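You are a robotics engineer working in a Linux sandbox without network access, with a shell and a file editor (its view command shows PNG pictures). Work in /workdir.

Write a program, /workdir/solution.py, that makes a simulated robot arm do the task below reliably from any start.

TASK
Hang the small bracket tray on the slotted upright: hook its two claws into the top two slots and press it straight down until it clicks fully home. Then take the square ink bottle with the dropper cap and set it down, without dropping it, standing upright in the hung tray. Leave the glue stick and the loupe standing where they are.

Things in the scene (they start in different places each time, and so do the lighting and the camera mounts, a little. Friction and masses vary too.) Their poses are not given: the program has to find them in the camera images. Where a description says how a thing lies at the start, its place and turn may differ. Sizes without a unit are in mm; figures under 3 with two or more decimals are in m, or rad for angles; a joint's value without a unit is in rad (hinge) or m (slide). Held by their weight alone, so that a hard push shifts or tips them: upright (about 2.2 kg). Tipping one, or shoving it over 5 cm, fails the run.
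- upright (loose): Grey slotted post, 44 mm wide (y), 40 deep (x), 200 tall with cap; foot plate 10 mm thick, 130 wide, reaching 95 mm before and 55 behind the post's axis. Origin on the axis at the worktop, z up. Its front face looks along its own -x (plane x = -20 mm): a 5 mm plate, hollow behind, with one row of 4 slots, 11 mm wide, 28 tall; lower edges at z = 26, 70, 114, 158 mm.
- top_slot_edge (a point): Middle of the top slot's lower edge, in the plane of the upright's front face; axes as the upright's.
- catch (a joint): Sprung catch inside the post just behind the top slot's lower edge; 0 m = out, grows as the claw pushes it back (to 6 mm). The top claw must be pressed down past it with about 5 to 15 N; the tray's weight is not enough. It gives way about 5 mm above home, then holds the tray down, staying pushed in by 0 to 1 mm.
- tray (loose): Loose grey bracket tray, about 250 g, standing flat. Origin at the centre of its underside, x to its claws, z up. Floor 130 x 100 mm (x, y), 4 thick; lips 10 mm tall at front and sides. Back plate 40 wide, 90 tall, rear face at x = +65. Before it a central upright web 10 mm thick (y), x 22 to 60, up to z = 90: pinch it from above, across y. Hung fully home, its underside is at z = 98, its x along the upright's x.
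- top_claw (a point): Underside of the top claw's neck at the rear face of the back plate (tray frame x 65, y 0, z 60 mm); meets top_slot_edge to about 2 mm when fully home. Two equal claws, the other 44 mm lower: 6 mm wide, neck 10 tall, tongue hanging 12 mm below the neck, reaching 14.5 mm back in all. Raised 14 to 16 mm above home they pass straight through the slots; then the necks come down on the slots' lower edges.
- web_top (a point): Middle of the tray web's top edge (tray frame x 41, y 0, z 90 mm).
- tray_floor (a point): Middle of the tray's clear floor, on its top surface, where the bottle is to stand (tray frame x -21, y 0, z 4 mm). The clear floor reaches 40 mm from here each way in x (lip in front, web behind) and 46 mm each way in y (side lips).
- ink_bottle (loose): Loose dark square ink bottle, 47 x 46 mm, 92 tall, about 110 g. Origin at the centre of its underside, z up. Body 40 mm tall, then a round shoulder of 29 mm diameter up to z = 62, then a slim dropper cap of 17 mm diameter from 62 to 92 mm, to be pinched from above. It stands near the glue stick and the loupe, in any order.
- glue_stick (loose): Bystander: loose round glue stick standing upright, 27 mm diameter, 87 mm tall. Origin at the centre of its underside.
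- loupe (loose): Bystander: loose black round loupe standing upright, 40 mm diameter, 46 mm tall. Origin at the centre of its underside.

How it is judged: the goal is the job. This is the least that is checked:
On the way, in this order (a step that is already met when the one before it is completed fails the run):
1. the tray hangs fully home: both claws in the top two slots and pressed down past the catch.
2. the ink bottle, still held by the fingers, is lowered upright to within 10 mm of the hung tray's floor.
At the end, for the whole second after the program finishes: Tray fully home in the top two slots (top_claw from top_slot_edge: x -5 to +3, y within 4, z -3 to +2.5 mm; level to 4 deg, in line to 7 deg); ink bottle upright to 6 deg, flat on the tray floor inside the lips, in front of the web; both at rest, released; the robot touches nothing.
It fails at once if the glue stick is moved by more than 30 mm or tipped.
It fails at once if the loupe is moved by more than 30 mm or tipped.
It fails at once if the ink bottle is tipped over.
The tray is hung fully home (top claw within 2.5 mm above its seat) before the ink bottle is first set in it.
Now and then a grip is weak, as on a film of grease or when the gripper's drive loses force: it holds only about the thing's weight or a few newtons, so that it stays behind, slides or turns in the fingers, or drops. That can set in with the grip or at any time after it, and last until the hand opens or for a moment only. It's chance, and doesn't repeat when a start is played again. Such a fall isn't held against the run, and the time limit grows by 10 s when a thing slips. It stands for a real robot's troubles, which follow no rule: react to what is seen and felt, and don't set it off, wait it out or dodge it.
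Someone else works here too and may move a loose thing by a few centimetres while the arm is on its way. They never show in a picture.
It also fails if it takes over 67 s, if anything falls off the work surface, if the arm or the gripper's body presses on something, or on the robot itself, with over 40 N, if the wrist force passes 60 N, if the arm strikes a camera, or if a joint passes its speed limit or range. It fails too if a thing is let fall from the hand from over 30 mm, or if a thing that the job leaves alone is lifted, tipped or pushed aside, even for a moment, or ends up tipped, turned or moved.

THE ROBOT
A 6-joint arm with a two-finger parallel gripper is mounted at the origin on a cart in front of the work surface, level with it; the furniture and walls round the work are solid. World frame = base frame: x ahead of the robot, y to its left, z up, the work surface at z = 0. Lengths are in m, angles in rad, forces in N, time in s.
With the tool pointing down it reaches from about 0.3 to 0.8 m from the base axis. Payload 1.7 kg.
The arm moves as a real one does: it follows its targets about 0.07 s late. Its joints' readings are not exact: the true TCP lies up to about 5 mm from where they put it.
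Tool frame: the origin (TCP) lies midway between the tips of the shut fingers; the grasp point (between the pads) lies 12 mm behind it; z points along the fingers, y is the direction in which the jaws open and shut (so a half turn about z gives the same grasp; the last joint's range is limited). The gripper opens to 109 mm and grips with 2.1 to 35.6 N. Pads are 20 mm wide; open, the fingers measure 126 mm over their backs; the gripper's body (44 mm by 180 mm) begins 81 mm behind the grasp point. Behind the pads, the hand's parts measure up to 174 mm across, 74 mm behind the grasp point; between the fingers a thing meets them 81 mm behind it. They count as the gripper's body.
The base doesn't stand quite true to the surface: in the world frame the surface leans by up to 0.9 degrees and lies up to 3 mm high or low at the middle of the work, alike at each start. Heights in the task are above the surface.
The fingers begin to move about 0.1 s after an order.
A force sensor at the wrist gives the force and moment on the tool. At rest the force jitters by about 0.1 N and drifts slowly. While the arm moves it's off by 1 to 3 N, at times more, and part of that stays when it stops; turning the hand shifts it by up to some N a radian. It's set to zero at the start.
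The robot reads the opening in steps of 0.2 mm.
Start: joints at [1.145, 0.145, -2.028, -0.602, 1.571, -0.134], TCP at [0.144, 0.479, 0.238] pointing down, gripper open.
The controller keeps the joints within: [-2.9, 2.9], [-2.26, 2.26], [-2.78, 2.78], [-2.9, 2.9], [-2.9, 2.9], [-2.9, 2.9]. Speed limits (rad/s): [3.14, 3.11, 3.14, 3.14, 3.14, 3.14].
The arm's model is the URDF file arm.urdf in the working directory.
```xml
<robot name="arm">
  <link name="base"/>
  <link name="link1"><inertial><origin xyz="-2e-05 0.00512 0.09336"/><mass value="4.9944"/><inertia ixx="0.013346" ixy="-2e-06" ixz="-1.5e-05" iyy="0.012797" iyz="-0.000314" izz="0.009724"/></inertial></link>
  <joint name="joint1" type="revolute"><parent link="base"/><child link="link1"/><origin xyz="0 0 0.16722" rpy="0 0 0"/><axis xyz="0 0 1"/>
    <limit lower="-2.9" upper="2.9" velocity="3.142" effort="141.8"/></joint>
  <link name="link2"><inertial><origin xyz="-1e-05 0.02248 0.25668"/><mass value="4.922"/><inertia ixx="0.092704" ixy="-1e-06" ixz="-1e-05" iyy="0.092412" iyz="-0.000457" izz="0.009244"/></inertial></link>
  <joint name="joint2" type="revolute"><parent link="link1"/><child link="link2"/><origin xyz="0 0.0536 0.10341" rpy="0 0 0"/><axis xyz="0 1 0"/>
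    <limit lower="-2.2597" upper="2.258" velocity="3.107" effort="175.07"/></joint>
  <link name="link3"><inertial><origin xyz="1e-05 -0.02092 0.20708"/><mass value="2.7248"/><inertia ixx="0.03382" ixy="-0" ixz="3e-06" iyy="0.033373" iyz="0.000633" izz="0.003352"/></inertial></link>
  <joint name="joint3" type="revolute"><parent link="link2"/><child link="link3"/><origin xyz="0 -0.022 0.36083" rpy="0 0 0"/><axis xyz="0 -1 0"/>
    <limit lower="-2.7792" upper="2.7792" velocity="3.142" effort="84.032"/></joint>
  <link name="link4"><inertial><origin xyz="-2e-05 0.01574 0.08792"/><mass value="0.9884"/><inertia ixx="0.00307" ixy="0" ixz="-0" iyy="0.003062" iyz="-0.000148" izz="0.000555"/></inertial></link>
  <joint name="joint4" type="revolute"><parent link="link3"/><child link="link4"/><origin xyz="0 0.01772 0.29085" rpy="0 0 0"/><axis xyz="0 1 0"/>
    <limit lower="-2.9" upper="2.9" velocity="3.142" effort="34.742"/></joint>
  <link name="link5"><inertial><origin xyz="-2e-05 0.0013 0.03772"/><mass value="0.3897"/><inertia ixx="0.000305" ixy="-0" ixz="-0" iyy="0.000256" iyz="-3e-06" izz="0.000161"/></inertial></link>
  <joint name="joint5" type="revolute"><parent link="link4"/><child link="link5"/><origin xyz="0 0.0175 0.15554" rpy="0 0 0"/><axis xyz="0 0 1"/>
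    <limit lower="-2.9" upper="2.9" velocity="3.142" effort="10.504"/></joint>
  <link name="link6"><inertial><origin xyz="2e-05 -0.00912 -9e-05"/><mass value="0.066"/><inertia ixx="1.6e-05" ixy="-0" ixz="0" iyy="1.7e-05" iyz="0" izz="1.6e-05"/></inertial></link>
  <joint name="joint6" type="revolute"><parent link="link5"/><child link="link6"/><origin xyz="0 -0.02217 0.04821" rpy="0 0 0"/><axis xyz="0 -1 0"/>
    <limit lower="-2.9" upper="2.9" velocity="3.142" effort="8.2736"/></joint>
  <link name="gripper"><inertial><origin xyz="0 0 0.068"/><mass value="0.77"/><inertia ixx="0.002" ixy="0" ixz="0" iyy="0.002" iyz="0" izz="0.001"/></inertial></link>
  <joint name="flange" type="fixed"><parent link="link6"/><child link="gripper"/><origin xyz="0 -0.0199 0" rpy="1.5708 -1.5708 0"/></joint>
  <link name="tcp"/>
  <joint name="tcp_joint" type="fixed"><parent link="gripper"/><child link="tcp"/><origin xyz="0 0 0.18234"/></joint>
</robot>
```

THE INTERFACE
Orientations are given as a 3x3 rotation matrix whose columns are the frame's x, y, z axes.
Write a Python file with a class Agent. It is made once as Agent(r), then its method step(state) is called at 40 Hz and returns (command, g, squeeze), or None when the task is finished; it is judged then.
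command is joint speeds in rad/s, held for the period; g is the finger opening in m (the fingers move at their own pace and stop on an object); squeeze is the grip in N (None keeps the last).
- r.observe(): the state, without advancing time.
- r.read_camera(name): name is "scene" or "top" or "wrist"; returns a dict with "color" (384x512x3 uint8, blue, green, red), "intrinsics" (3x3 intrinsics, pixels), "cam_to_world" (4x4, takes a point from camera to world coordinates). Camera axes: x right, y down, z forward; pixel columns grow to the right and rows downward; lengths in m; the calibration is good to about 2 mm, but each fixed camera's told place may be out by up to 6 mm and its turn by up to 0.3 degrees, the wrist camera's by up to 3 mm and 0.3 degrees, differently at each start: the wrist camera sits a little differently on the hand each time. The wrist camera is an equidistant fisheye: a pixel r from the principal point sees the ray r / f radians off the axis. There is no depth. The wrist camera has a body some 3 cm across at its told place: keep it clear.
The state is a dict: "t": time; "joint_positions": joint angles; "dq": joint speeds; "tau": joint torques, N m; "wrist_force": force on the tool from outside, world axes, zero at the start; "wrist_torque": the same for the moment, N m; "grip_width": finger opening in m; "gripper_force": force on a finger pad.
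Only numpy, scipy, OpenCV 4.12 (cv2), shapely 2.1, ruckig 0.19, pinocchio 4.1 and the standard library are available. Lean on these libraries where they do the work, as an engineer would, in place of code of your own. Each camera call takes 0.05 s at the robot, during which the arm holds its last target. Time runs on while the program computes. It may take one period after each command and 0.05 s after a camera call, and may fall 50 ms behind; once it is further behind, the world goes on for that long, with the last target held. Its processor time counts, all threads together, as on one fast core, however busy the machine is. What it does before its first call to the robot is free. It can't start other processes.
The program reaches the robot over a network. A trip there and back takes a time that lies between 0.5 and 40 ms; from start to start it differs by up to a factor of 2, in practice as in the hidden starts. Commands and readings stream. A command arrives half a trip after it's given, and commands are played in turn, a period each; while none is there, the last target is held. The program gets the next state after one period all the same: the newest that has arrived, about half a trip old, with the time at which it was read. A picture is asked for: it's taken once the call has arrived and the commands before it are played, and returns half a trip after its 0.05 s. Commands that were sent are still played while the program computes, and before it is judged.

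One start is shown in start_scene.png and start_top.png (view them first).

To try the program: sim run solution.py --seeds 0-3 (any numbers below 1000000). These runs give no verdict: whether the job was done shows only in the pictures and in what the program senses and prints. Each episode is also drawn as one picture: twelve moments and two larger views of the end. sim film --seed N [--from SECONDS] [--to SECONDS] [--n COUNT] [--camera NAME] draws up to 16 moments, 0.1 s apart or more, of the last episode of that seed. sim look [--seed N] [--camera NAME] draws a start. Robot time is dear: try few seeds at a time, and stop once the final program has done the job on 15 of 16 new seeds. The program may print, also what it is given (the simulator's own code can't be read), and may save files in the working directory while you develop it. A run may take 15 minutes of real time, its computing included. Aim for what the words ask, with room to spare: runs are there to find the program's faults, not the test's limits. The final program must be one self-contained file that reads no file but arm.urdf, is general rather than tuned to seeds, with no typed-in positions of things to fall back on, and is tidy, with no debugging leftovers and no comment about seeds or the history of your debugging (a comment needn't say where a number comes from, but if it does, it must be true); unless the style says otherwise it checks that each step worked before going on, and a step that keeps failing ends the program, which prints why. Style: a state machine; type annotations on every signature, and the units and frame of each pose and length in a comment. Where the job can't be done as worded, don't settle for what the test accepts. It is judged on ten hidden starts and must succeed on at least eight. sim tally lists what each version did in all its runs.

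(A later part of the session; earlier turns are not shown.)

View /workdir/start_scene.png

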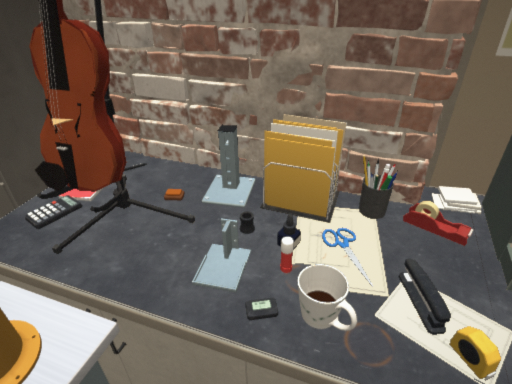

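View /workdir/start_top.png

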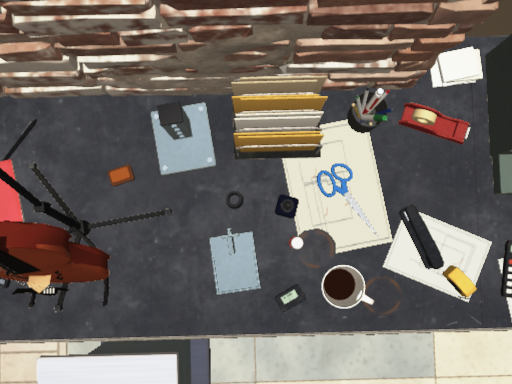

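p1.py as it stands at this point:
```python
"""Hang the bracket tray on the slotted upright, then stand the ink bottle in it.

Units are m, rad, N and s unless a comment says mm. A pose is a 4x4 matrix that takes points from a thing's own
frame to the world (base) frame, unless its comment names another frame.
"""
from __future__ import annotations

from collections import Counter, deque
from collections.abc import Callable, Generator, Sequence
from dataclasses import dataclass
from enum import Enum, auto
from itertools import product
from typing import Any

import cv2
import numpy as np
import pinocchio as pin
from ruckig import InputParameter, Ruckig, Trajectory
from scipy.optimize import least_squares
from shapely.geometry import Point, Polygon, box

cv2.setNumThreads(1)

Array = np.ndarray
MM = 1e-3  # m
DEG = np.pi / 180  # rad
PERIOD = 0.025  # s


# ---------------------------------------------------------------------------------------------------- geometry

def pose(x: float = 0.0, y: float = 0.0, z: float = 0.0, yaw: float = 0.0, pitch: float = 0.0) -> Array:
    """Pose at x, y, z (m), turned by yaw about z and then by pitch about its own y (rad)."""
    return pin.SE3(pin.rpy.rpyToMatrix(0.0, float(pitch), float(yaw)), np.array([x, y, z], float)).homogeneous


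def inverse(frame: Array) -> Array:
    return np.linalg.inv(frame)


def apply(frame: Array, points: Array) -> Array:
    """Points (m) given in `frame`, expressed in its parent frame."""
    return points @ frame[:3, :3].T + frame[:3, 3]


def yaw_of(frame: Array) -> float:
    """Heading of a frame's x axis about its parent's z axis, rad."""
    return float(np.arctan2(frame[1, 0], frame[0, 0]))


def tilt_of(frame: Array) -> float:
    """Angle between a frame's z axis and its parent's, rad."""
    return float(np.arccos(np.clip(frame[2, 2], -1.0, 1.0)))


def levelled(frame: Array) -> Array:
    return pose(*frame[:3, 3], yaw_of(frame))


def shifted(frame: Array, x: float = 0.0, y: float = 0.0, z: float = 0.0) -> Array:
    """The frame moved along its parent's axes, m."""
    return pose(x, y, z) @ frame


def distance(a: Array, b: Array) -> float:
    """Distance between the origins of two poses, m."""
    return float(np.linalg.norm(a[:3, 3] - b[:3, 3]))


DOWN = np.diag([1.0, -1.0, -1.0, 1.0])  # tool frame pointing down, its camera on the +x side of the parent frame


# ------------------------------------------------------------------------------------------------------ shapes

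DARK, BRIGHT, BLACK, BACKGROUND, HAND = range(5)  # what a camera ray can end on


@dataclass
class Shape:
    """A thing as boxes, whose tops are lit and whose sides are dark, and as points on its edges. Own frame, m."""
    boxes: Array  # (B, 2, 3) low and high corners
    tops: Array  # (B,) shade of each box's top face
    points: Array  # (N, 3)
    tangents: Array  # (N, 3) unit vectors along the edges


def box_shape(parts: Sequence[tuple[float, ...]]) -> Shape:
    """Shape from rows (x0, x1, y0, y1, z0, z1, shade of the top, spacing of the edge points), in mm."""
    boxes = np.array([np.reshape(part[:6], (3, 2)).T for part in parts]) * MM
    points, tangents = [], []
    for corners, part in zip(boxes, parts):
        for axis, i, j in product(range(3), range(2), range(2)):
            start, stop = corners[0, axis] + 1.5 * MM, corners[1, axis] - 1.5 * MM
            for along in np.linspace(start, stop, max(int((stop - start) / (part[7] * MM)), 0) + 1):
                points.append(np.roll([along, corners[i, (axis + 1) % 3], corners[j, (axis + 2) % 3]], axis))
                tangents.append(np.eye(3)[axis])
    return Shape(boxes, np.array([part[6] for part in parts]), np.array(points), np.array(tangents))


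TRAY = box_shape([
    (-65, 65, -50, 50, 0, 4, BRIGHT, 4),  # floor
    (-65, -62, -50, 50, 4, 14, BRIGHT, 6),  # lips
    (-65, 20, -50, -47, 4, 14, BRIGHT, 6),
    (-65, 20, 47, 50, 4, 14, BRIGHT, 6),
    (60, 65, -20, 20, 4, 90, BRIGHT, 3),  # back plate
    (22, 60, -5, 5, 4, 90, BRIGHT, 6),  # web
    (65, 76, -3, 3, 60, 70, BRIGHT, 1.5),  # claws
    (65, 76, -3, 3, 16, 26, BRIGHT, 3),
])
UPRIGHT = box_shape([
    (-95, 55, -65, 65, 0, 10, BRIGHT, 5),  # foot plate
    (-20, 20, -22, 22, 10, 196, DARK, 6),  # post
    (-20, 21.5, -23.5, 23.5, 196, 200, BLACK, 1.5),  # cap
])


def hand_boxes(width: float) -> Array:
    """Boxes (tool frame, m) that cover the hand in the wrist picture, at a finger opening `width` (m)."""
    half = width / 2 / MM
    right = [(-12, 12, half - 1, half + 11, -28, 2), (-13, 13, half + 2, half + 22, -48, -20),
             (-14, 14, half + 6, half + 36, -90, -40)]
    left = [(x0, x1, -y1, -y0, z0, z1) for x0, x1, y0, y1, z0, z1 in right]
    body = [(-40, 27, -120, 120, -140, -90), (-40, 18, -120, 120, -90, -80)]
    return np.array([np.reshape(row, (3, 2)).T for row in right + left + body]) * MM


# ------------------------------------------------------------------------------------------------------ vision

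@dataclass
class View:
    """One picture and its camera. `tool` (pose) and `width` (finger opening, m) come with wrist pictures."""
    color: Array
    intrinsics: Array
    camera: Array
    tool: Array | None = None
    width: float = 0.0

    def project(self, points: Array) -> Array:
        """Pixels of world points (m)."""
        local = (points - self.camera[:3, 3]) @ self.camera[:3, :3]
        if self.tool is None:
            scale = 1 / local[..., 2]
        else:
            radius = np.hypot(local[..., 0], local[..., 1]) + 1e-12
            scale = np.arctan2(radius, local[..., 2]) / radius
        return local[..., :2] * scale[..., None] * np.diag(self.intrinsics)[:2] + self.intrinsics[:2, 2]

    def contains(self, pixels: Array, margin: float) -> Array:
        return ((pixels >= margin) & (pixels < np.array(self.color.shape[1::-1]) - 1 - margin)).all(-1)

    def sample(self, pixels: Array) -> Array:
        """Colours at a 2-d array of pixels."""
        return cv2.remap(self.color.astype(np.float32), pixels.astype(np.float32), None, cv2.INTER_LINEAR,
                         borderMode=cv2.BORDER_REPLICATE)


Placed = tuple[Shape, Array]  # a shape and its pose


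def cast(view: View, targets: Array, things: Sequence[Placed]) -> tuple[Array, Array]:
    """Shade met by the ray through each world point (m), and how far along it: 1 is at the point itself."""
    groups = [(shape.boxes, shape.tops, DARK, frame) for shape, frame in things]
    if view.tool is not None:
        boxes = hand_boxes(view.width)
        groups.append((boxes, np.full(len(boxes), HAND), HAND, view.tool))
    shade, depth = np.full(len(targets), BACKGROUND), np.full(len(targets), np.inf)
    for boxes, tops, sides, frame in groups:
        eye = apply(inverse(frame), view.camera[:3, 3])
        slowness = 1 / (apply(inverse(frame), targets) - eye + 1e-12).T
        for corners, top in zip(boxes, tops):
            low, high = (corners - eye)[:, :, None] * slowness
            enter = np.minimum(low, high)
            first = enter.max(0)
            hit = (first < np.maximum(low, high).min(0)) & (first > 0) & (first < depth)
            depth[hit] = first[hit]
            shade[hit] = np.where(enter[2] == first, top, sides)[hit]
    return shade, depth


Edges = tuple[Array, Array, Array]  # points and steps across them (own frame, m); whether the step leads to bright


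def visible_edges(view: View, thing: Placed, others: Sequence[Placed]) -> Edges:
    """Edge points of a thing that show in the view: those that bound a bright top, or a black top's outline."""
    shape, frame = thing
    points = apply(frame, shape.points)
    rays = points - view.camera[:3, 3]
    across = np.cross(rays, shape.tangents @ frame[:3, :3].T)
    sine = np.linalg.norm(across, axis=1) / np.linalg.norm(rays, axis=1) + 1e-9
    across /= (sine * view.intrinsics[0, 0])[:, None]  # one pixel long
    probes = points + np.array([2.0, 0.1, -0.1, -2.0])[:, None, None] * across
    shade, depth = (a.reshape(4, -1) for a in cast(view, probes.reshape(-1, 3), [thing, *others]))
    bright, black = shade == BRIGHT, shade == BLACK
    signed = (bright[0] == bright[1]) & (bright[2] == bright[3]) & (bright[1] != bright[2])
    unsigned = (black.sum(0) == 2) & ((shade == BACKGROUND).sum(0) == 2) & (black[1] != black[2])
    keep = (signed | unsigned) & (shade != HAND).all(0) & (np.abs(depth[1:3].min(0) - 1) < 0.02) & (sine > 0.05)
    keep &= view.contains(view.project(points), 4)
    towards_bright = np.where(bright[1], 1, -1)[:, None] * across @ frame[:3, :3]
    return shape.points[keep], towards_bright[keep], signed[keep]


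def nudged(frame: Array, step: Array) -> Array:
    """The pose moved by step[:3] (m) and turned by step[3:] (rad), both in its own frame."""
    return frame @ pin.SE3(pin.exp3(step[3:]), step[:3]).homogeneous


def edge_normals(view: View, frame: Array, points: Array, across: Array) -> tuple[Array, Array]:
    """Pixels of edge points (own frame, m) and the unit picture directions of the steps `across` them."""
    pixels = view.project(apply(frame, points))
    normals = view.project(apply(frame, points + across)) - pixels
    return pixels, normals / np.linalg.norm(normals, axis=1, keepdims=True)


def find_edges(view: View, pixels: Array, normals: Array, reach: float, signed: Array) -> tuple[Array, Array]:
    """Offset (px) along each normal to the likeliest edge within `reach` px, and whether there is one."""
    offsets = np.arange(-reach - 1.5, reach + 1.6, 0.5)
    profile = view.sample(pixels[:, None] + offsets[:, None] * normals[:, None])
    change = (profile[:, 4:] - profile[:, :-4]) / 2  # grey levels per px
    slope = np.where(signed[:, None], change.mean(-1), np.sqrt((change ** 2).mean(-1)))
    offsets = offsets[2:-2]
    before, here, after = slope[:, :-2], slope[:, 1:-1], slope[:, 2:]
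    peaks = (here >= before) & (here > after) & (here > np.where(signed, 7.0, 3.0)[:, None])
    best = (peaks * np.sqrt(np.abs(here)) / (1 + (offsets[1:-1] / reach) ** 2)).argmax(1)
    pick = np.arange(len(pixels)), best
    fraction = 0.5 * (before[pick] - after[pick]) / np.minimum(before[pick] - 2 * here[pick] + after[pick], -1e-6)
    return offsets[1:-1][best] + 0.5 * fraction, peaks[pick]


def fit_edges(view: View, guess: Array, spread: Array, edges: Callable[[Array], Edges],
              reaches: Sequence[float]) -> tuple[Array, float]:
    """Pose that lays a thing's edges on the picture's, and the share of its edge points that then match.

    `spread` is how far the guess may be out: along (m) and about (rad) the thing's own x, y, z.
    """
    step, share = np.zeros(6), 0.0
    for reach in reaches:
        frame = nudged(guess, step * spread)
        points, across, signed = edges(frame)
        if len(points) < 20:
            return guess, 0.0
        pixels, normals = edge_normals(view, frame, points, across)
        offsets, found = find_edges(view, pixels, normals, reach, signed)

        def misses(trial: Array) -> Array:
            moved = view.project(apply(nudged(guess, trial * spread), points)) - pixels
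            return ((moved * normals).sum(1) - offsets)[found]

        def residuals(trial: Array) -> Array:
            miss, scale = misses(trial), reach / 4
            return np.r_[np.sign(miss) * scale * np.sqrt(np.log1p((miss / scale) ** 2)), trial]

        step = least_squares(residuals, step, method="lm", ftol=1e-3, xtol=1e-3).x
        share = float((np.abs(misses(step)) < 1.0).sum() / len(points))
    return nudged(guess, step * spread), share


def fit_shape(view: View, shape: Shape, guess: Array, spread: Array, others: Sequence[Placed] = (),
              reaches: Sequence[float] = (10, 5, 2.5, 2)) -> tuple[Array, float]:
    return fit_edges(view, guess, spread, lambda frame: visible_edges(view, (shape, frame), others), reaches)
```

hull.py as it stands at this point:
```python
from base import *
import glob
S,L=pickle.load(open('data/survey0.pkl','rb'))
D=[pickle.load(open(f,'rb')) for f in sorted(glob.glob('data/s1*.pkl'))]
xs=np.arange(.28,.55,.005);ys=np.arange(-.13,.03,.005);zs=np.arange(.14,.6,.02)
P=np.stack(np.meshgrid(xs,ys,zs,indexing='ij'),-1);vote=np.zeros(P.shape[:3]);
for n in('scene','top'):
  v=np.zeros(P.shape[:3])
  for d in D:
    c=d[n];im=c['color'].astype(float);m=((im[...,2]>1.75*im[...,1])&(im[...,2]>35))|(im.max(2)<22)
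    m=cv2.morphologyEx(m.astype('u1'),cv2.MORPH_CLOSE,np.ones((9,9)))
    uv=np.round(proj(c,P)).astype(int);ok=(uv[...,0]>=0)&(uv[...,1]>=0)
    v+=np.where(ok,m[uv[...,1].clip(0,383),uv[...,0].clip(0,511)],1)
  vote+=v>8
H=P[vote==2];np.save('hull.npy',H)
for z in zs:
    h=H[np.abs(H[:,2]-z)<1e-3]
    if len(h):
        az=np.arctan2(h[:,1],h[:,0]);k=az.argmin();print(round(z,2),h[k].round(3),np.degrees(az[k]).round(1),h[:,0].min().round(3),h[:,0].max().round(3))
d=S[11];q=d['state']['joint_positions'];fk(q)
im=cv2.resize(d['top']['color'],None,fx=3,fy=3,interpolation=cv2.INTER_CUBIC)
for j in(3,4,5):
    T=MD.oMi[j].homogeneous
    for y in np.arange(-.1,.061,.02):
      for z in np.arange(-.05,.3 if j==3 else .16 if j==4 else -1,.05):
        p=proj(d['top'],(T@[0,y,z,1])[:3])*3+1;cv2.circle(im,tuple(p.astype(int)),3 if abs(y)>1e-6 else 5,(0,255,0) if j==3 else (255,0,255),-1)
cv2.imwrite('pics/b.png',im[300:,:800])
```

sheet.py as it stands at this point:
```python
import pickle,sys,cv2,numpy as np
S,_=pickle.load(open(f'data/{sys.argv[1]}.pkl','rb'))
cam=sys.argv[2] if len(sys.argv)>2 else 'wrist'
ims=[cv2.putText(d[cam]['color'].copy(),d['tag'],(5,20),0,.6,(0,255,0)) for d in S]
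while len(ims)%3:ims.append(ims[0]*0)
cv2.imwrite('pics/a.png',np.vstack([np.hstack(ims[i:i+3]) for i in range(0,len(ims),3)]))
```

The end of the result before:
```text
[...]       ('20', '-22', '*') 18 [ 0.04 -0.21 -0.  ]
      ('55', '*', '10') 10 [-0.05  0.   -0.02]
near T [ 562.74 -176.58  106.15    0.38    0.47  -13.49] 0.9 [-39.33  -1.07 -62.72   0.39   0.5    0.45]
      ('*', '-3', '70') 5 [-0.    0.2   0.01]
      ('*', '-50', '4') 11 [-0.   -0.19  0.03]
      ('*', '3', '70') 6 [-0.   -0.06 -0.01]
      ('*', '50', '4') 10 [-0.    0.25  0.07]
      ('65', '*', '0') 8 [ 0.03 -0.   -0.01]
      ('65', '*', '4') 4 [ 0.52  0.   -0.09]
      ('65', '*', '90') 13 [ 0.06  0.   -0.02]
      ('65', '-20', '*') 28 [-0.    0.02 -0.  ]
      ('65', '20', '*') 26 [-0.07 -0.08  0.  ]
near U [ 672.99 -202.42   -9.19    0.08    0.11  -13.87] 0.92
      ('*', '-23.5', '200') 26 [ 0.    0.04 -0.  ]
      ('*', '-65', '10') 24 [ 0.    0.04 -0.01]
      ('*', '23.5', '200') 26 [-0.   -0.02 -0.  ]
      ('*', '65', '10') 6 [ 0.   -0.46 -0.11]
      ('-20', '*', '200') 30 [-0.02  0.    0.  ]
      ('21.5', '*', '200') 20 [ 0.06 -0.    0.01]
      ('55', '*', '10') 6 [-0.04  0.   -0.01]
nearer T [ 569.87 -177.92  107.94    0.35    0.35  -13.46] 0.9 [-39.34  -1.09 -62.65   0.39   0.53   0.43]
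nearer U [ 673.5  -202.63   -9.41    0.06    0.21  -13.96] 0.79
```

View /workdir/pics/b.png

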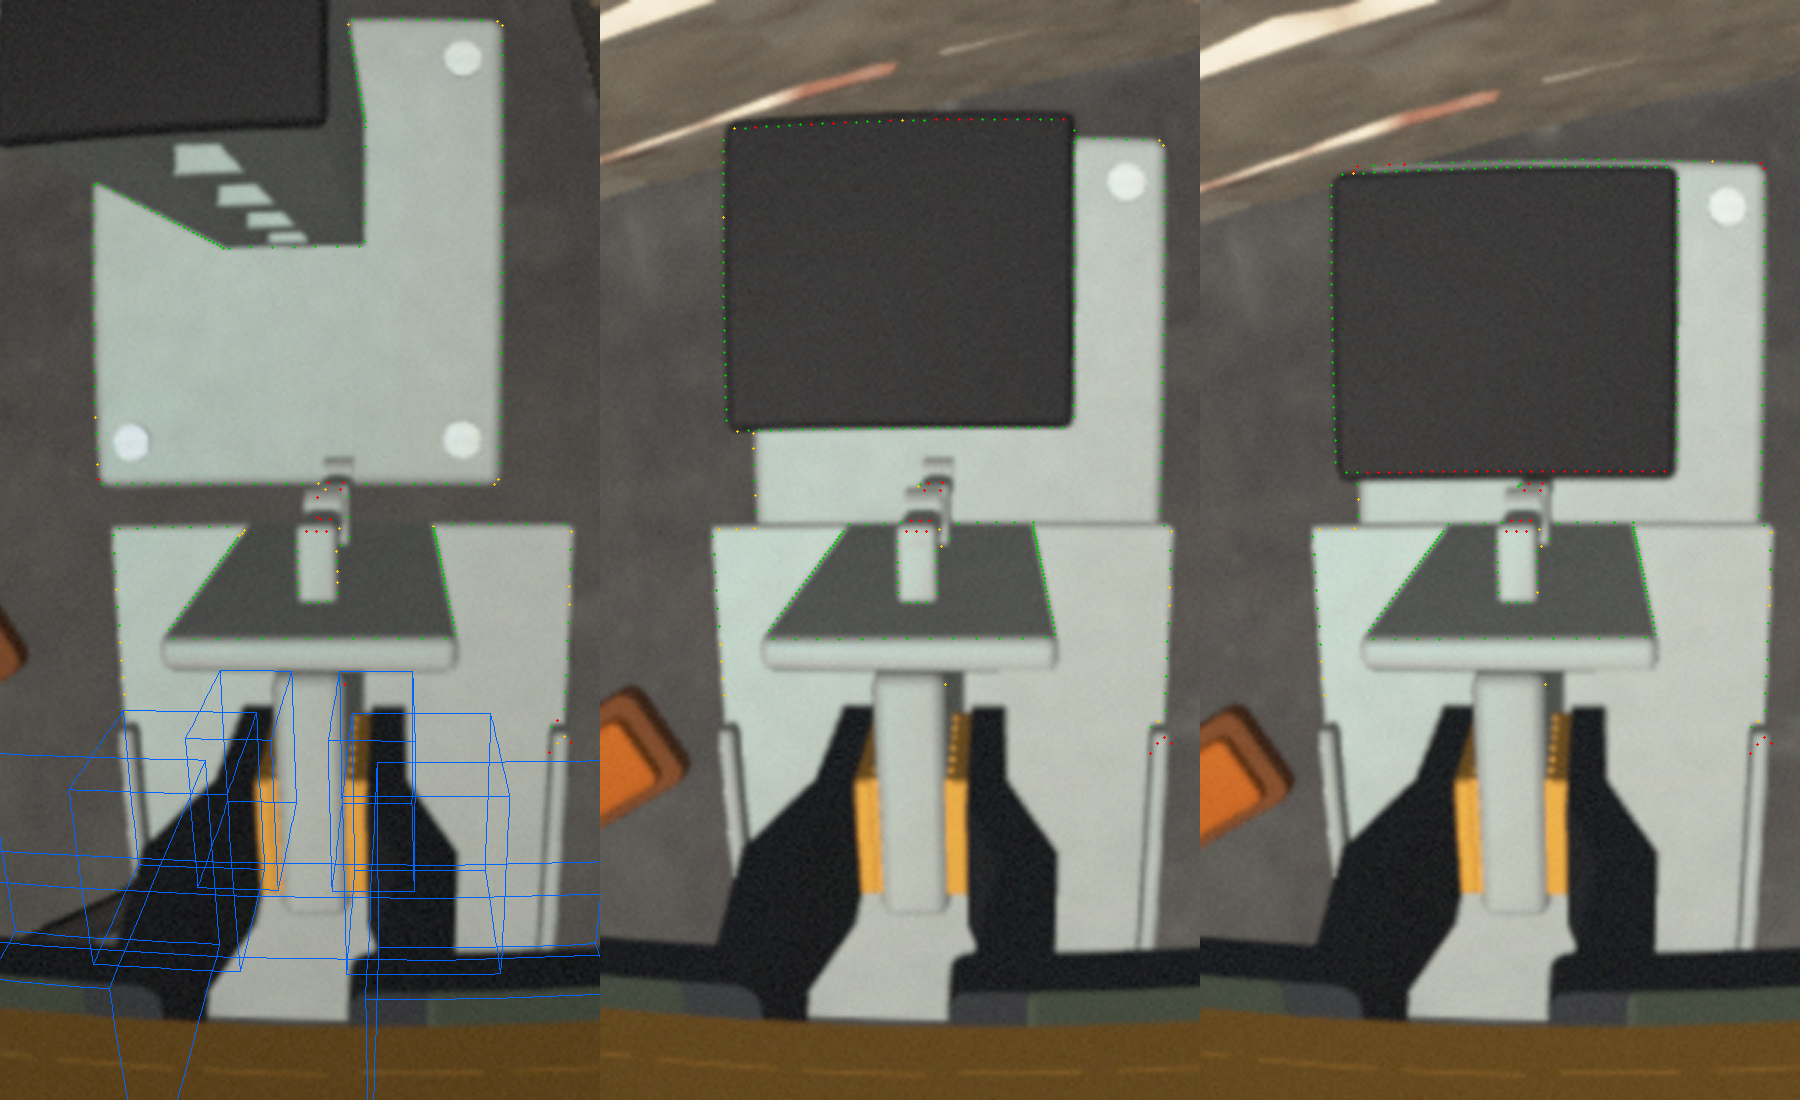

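```bash
cd /workdir; python3 - <<'E'
s=open('p1.py').read()
s=s.replace("(-20, 21.5, -23.5","(-20, 22, -23.5").replace("-65, 20, -50, -47","-65, 22, -50, -47").replace("-65, 20, 47, 50","-65, 22, 47, 50").replace("(65, 76, -3","(65, 77, -3")
s=s.replace("right = [(-12, 12, half - 1, half + 11, -28, 2), (-13, 13, half + 2, half + 22, -48, -20),\n             (-14, 14, half + 6, half + 36, -90, -40)]",
"right = [(-12, 12, half - 1, half + 11, -28, 2), (-12, 12, half + 2, half + 19, -48, -20),\n             (-12, 12, half + 6, half + 24, -90, -40)]")
s=s.replace("    return offsets[1:-1][best] + 0.5 * fraction, peaks[pick]","    bleed = 0.25 * signed  # px by which blur spreads a bright face over a dark one\n    return offsets[1:-1][best] + 0.5 * fraction + bleed, peaks[pick]")
s=s.replace('''def hand_boxes''','''BOTTLE = box_shape([  # only hides other things; its own edges come from bottle_edges
    (-25, 25, -25, 25, 0, 41, HAND, 50),
    (-15, 15, -15, 15, 41, 62, HAND, 50),
    (-9, 9, -9, 9, 62, 92, HAND, 50),
])

Outline = tuple[Array, Array]  # (N, 3) points at one height (own frame, m) and their outward unit normals


def rectangle(x0: float, x1: float, half_y: float, z: float, corner: float = 2.0) -> Outline:
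    """Outline of a rectangle without its corners; sizes in mm."""
    xs, ys = np.arange(x0 + corner, x1 - corner + 0.1, 2), np.arange(corner - half_y, half_y - corner + 0.1, 2)
    rows = [(x, side * half_y, z, 0, side, 0) for side in (-1, 1) for x in xs]
    rows += [(x, y, z, side, 0, 0) for side, x in ((-1, x0), (1, x1)) for y in ys]
    return np.array(rows)[:, :3] * MM, np.array(rows)[:, 3:]


def circle(radius: float, z: float) -> Outline:
    """Outline of a circle about the z axis; sizes in mm."""
    angles = np.linspace(0, 2 * np.pi, 36, endpoint=False)
    normals = np.c_[np.cos(angles), np.sin(angles), np.zeros(36)]
    return (normals * radius + [0, 0, z]) * MM, normals


TRAY_OUTLINES = [rectangle(-65, 65, 50, 8)]
UPRIGHT_OUTLINES = [rectangle(-95, 55, 65, 10)]
BOTTLE_OUTLINES = [rectangle(-23.2, 23.2, 23.2, 37, corner=6.2), circle(14.3, 60)]


def hand_boxes''')
s+='''
def bottle_edges(view: View, frame: Array) -> Edges:
    """Points on the outline of the bottle's body and shoulder that show in a view from above."""
    (body, body_normals), (shoulder, shoulder_normals) = BOTTLE_OUTLINES
    facing = ((apply(inverse(frame), view.camera[:3, 3]) - body) * body_normals).sum(1) > 0
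    points = np.r_[np.where(facing[:, None], body * [1, 1, 0.05], body), shoulder]
    normals = np.r_[body_normals, shoulder_normals]
    shade, _ = cast(view, apply(frame, points + 1.5 * MM * normals), [])
    keep = (shade != HAND) & view.contains(view.project(apply(frame, points)), 4)
    return points[keep], normals[keep] * MM, np.zeros(keep.sum(), bool)


def fit_bottle(view: View, guess: Array, spread: Array) -> tuple[Array, float]:
    return fit_edges(view, guess, spread, lambda frame: bottle_edges(view, frame), (6, 3, 2))


def edge_field(image: Array) -> Array:
    """Per pixel, cosine and sine of twice the edge normal's angle, fading to zero where there is no edge."""
    levels = cv2.GaussianBlur(np.log(image.astype(np.float32) + 15), (0, 0), 0.7)
    dx, dy = cv2.Sobel(levels, cv2.CV_32F, 1, 0), cv2.Sobel(levels, cv2.CV_32F, 0, 1)
    xx, yy, xy = (cv2.transform(a, np.ones((1, 3))) for a in (dx * dx, dy * dy, dx * dy))
    return np.stack([xx - yy, 2 * xy]) / (xx + yy + 0.3)


def locate(view: View, outlines: Sequence[Outline], centre: Array, reach: float, yaws: Array,
           count: int = 1) -> list[Array]:
    """The `count` level poses, best first, that put the outlines on edges, within `reach` (m) of `centre` (m)."""
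    cell = 2 * MM
    rim = int(max(np.linalg.norm(points[:, :2], axis=1).max() for points, _ in outlines) / cell) + 2
    span = np.arange(-int(reach / cell) - rim, int(reach / cell) + rim + 1) * cell
    grid = np.stack(np.meshgrid(span, span, [0.0]), -1)[:, :, 0] + centre
    scores = np.zeros((len(yaws), len(span) - 2 * rim, len(span) - 2 * rim), np.float32)
    for points, normals in outlines:
        field = edge_field(view.sample(view.project(grid + [0, 0, points[0, 2]])))
        for score, yaw in zip(scores, yaws):
            cells = np.round(apply(pose(yaw=yaw), points)[:, :2] / cell).astype(int) + rim
            angles = 2 * (np.arctan2(normals[:, 1], normals[:, 0]) + yaw)
            kernels = np.zeros((2, 2 * rim + 1, 2 * rim + 1), np.float32)
            kernels[:, cells[:, 1], cells[:, 0]] = np.cos(angles), np.sin(angles)
            for layer, kernel in zip(field, kernels):
                score += cv2.matchTemplate(layer, kernel, cv2.TM_CCORR)
    best, poses = scores.max(0), []
    for _ in range(count):
        column, row = cv2.minMaxLoc(best)[3]
        poses.append(pose(*grid[row + rim, column + rim], yaws[scores[:, row, column].argmax()]))
        SC.append(best[row, column])
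        cv2.circle(best, (column, row), int(30 * MM / cell), -1e9, -1)
    return poses


def best_match(view: View, guesses: Array, edges: Edges) -> Array:
    """The one of (K, 4, 4) poses, all close together, that puts most of the edge points on matching edges."""
    points, across, _ = (a[::2] for a in edges)
    world = np.einsum("kij,nj->kni", guesses[:, :3, :3], points) + guesses[:, None, :3, 3]
    _, normals = edge_normals(view, guesses[len(guesses) // 2], points, across)
    grey = cv2.GaussianBlur(view.color.astype(np.float32).mean(-1), (0, 0), 1.5)
    pixels = view.project(world).astype(np.float32)
    dx, dy = (cv2.remap(cv2.Sobel(grey, cv2.CV_32F, *order), pixels, None, cv2.INTER_LINEAR)
              for order in ((1, 0), (0, 1)))
    return guesses[((dx * normals[:, 0] + dy * normals[:, 1]) / (np.hypot(dx, dy) + 40)).sum(1).argmax()]

'''
open('p1.py','w').write(s)
E
cat > t3.py <<'E'
exec(open('t2.py').read().split("if __name")[0])
import glob
ims=[]
for f in sorted(glob.glob('data/s1*.pkl')):
    d=pickle.load(open(f,'rb'));c=d['top'];v=View(c['color'],c['intrinsics'],c['cam_to_world']);C=v.camera[:3,3]*[1,1,0];SC=[];t=time.time()
    R=[locate(v,o,C,.28,np.arange(-a,a+1,st)*DEG,3) for o,a,st in((TRAY_OUTLINES,40,4),(UPRIGHT_OUTLINES,32,4),(BOTTLE_OUTLINES,40,10))]
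    print(np.round(SC),round(time.time()-t,2))
    im=cv2.resize(v.color,None,fx=1.5,fy=1.5)
    for r,o in zip(R,(TRAY_OUTLINES,UPRIGHT_OUTLINES,BOTTLE_OUTLINES)):
        for k,T in enumerate(r[:2 if len(o)>1 else 1]):
            for p in v.project(apply(T,o[0][0]))*1.5:cv2.circle(im,tuple(p.round().astype(int)),1,[(0,255,0),(0,0,255)][k],-1)
    ims.append(im[110:510,190:620])
cv2.imwrite('pics/a.png',np.vstack([np.hstack(ims[i*4:i*4+4]) for i in range(4)]))
E
python3 t3.py; python3 cal.py | grep -v '^  '
```

View /workdir/pics/a.png

```text
[201. 107.  96. 208. 126. 124.  85.  57.  54.] 0.15
[197. 106. 104. 237. 129. 118.  89.  53.  51.] 0.14
[195. 104.  98. 229. 125. 114.  87.  53.  46.] 0.14
[192.  98.  97. 206. 127. 101.  94.  63.  53.] 0.14
[181.  97.  96. 237. 126. 124.  89.  53.  45.] 0.14
[195. 105. 100. 256. 127. 111.  86.  53.  51.] 0.15
[184. 103. 100. 257. 126. 114.  90.  54.  51.] 0.15
[182. 101.  99. 242. 129. 125.  86.  54.  46.] 0.15
[182. 100.  97. 222. 128. 128.  89.  56.  48.] 0.14
[199. 102.  98. 226. 128. 107.  87.  51.  50.] 0.14
[195. 103.  98. 244. 125. 108.  88.  60.  53.] 0.15
[191. 105. 102. 235. 129. 120.  89.  54.  52.] 0.15
[196. 107. 105. 245. 127. 109.  88.  58.  53.] 0.16
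[191. 101.  97. 238. 139. 127.  77.  50.  47.] 0.15
[188. 109. 102. 224. 127. 126.  85.  54.  51.] 0.15
[173. 100.  99. 233. 126. 121.  89.  55.  46.] 0.15
trayfar T [ 439.57 -259.11   -9.16    0.18    0.74    4.29] 0.95 [  49.72   -3.67 -208.84    0.14    0.71    1.32]
traymid T [ 438.81 -259.58   -8.83   -0.15    0.56    4.38] 0.85 [   7.66   -3.46 -129.7    -0.06    0.66    1.33]
traypre T [ 438.25 -260.49   -6.29    0.18    0.37    4.58] 0.94 [ -51.52   -4.07 -117.52    0.33    0.55    1.55]
up1 T [ 438.85 -260.49  -10.48    0.64    0.02    4.01] 0.96 [ -39.91 -121.37 -211.47    0.69    0.12   18.97]
up1 U [ 674.38 -202.32  -12.33    0.28    0.02  -14.  ] 0.98
up2 T [ 437.65 -260.9   -10.78    0.45   -0.12    4.12] 0.97 [ -90.79 -121.55 -190.49    0.49   -0.04   19.14]
up2 U [ 673.65 -202.48  -10.81    0.1     0.43  -13.83] 0.99
up3 U [ 674.39 -201.95   -6.35    0.26   -0.19  -13.9 ] 0.87
traypre T [ 438.29 -260.26   -6.13    0.27    0.45    4.54] 0.89 [ -37.99   -0.47 -108.26    0.19    0.36    0.29]
at T [ 438.37 -260.12   -5.55    0.19    0.32    4.31] 0.92 [-39.4    0.51 -62.81   0.25   0.4    0.01]
closed T [ 438.29 -260.99   -5.48    0.37    0.32    4.34] 0.88 [-39.21  -0.62 -63.     0.43   0.39   0.01]
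lift T [ 438.96 -261.45   16.63    0.23    0.16    4.31] 0.88 [-39.21  -0.61 -62.9    0.43   0.4   -0.01]
far T [ 519.45 -185.2   107.21    0.38    0.26  -13.81] 0.88 [-39.2   -0.67 -62.87   0.41   0.39   0.02]
far U [ 673.34 -202.37  -11.23   -0.28    0.6   -14.19] 0.98
near T [ 562.97 -176.06  106.      0.35    0.38  -14.13] 0.87 [-39.23  -0.5  -62.86   0.36   0.42  -0.19]
near U [ 672.76 -202.01   -8.87    0.2     0.19  -13.88] 0.76
nearer T [ 570.12 -177.44  107.69    0.35    0.23  -14.03] 0.88 [-39.21  -0.56 -62.9    0.38   0.41  -0.14]
nearer U [ 673.19 -202.12   -8.49    0.23    0.15  -13.99] 0.86
```

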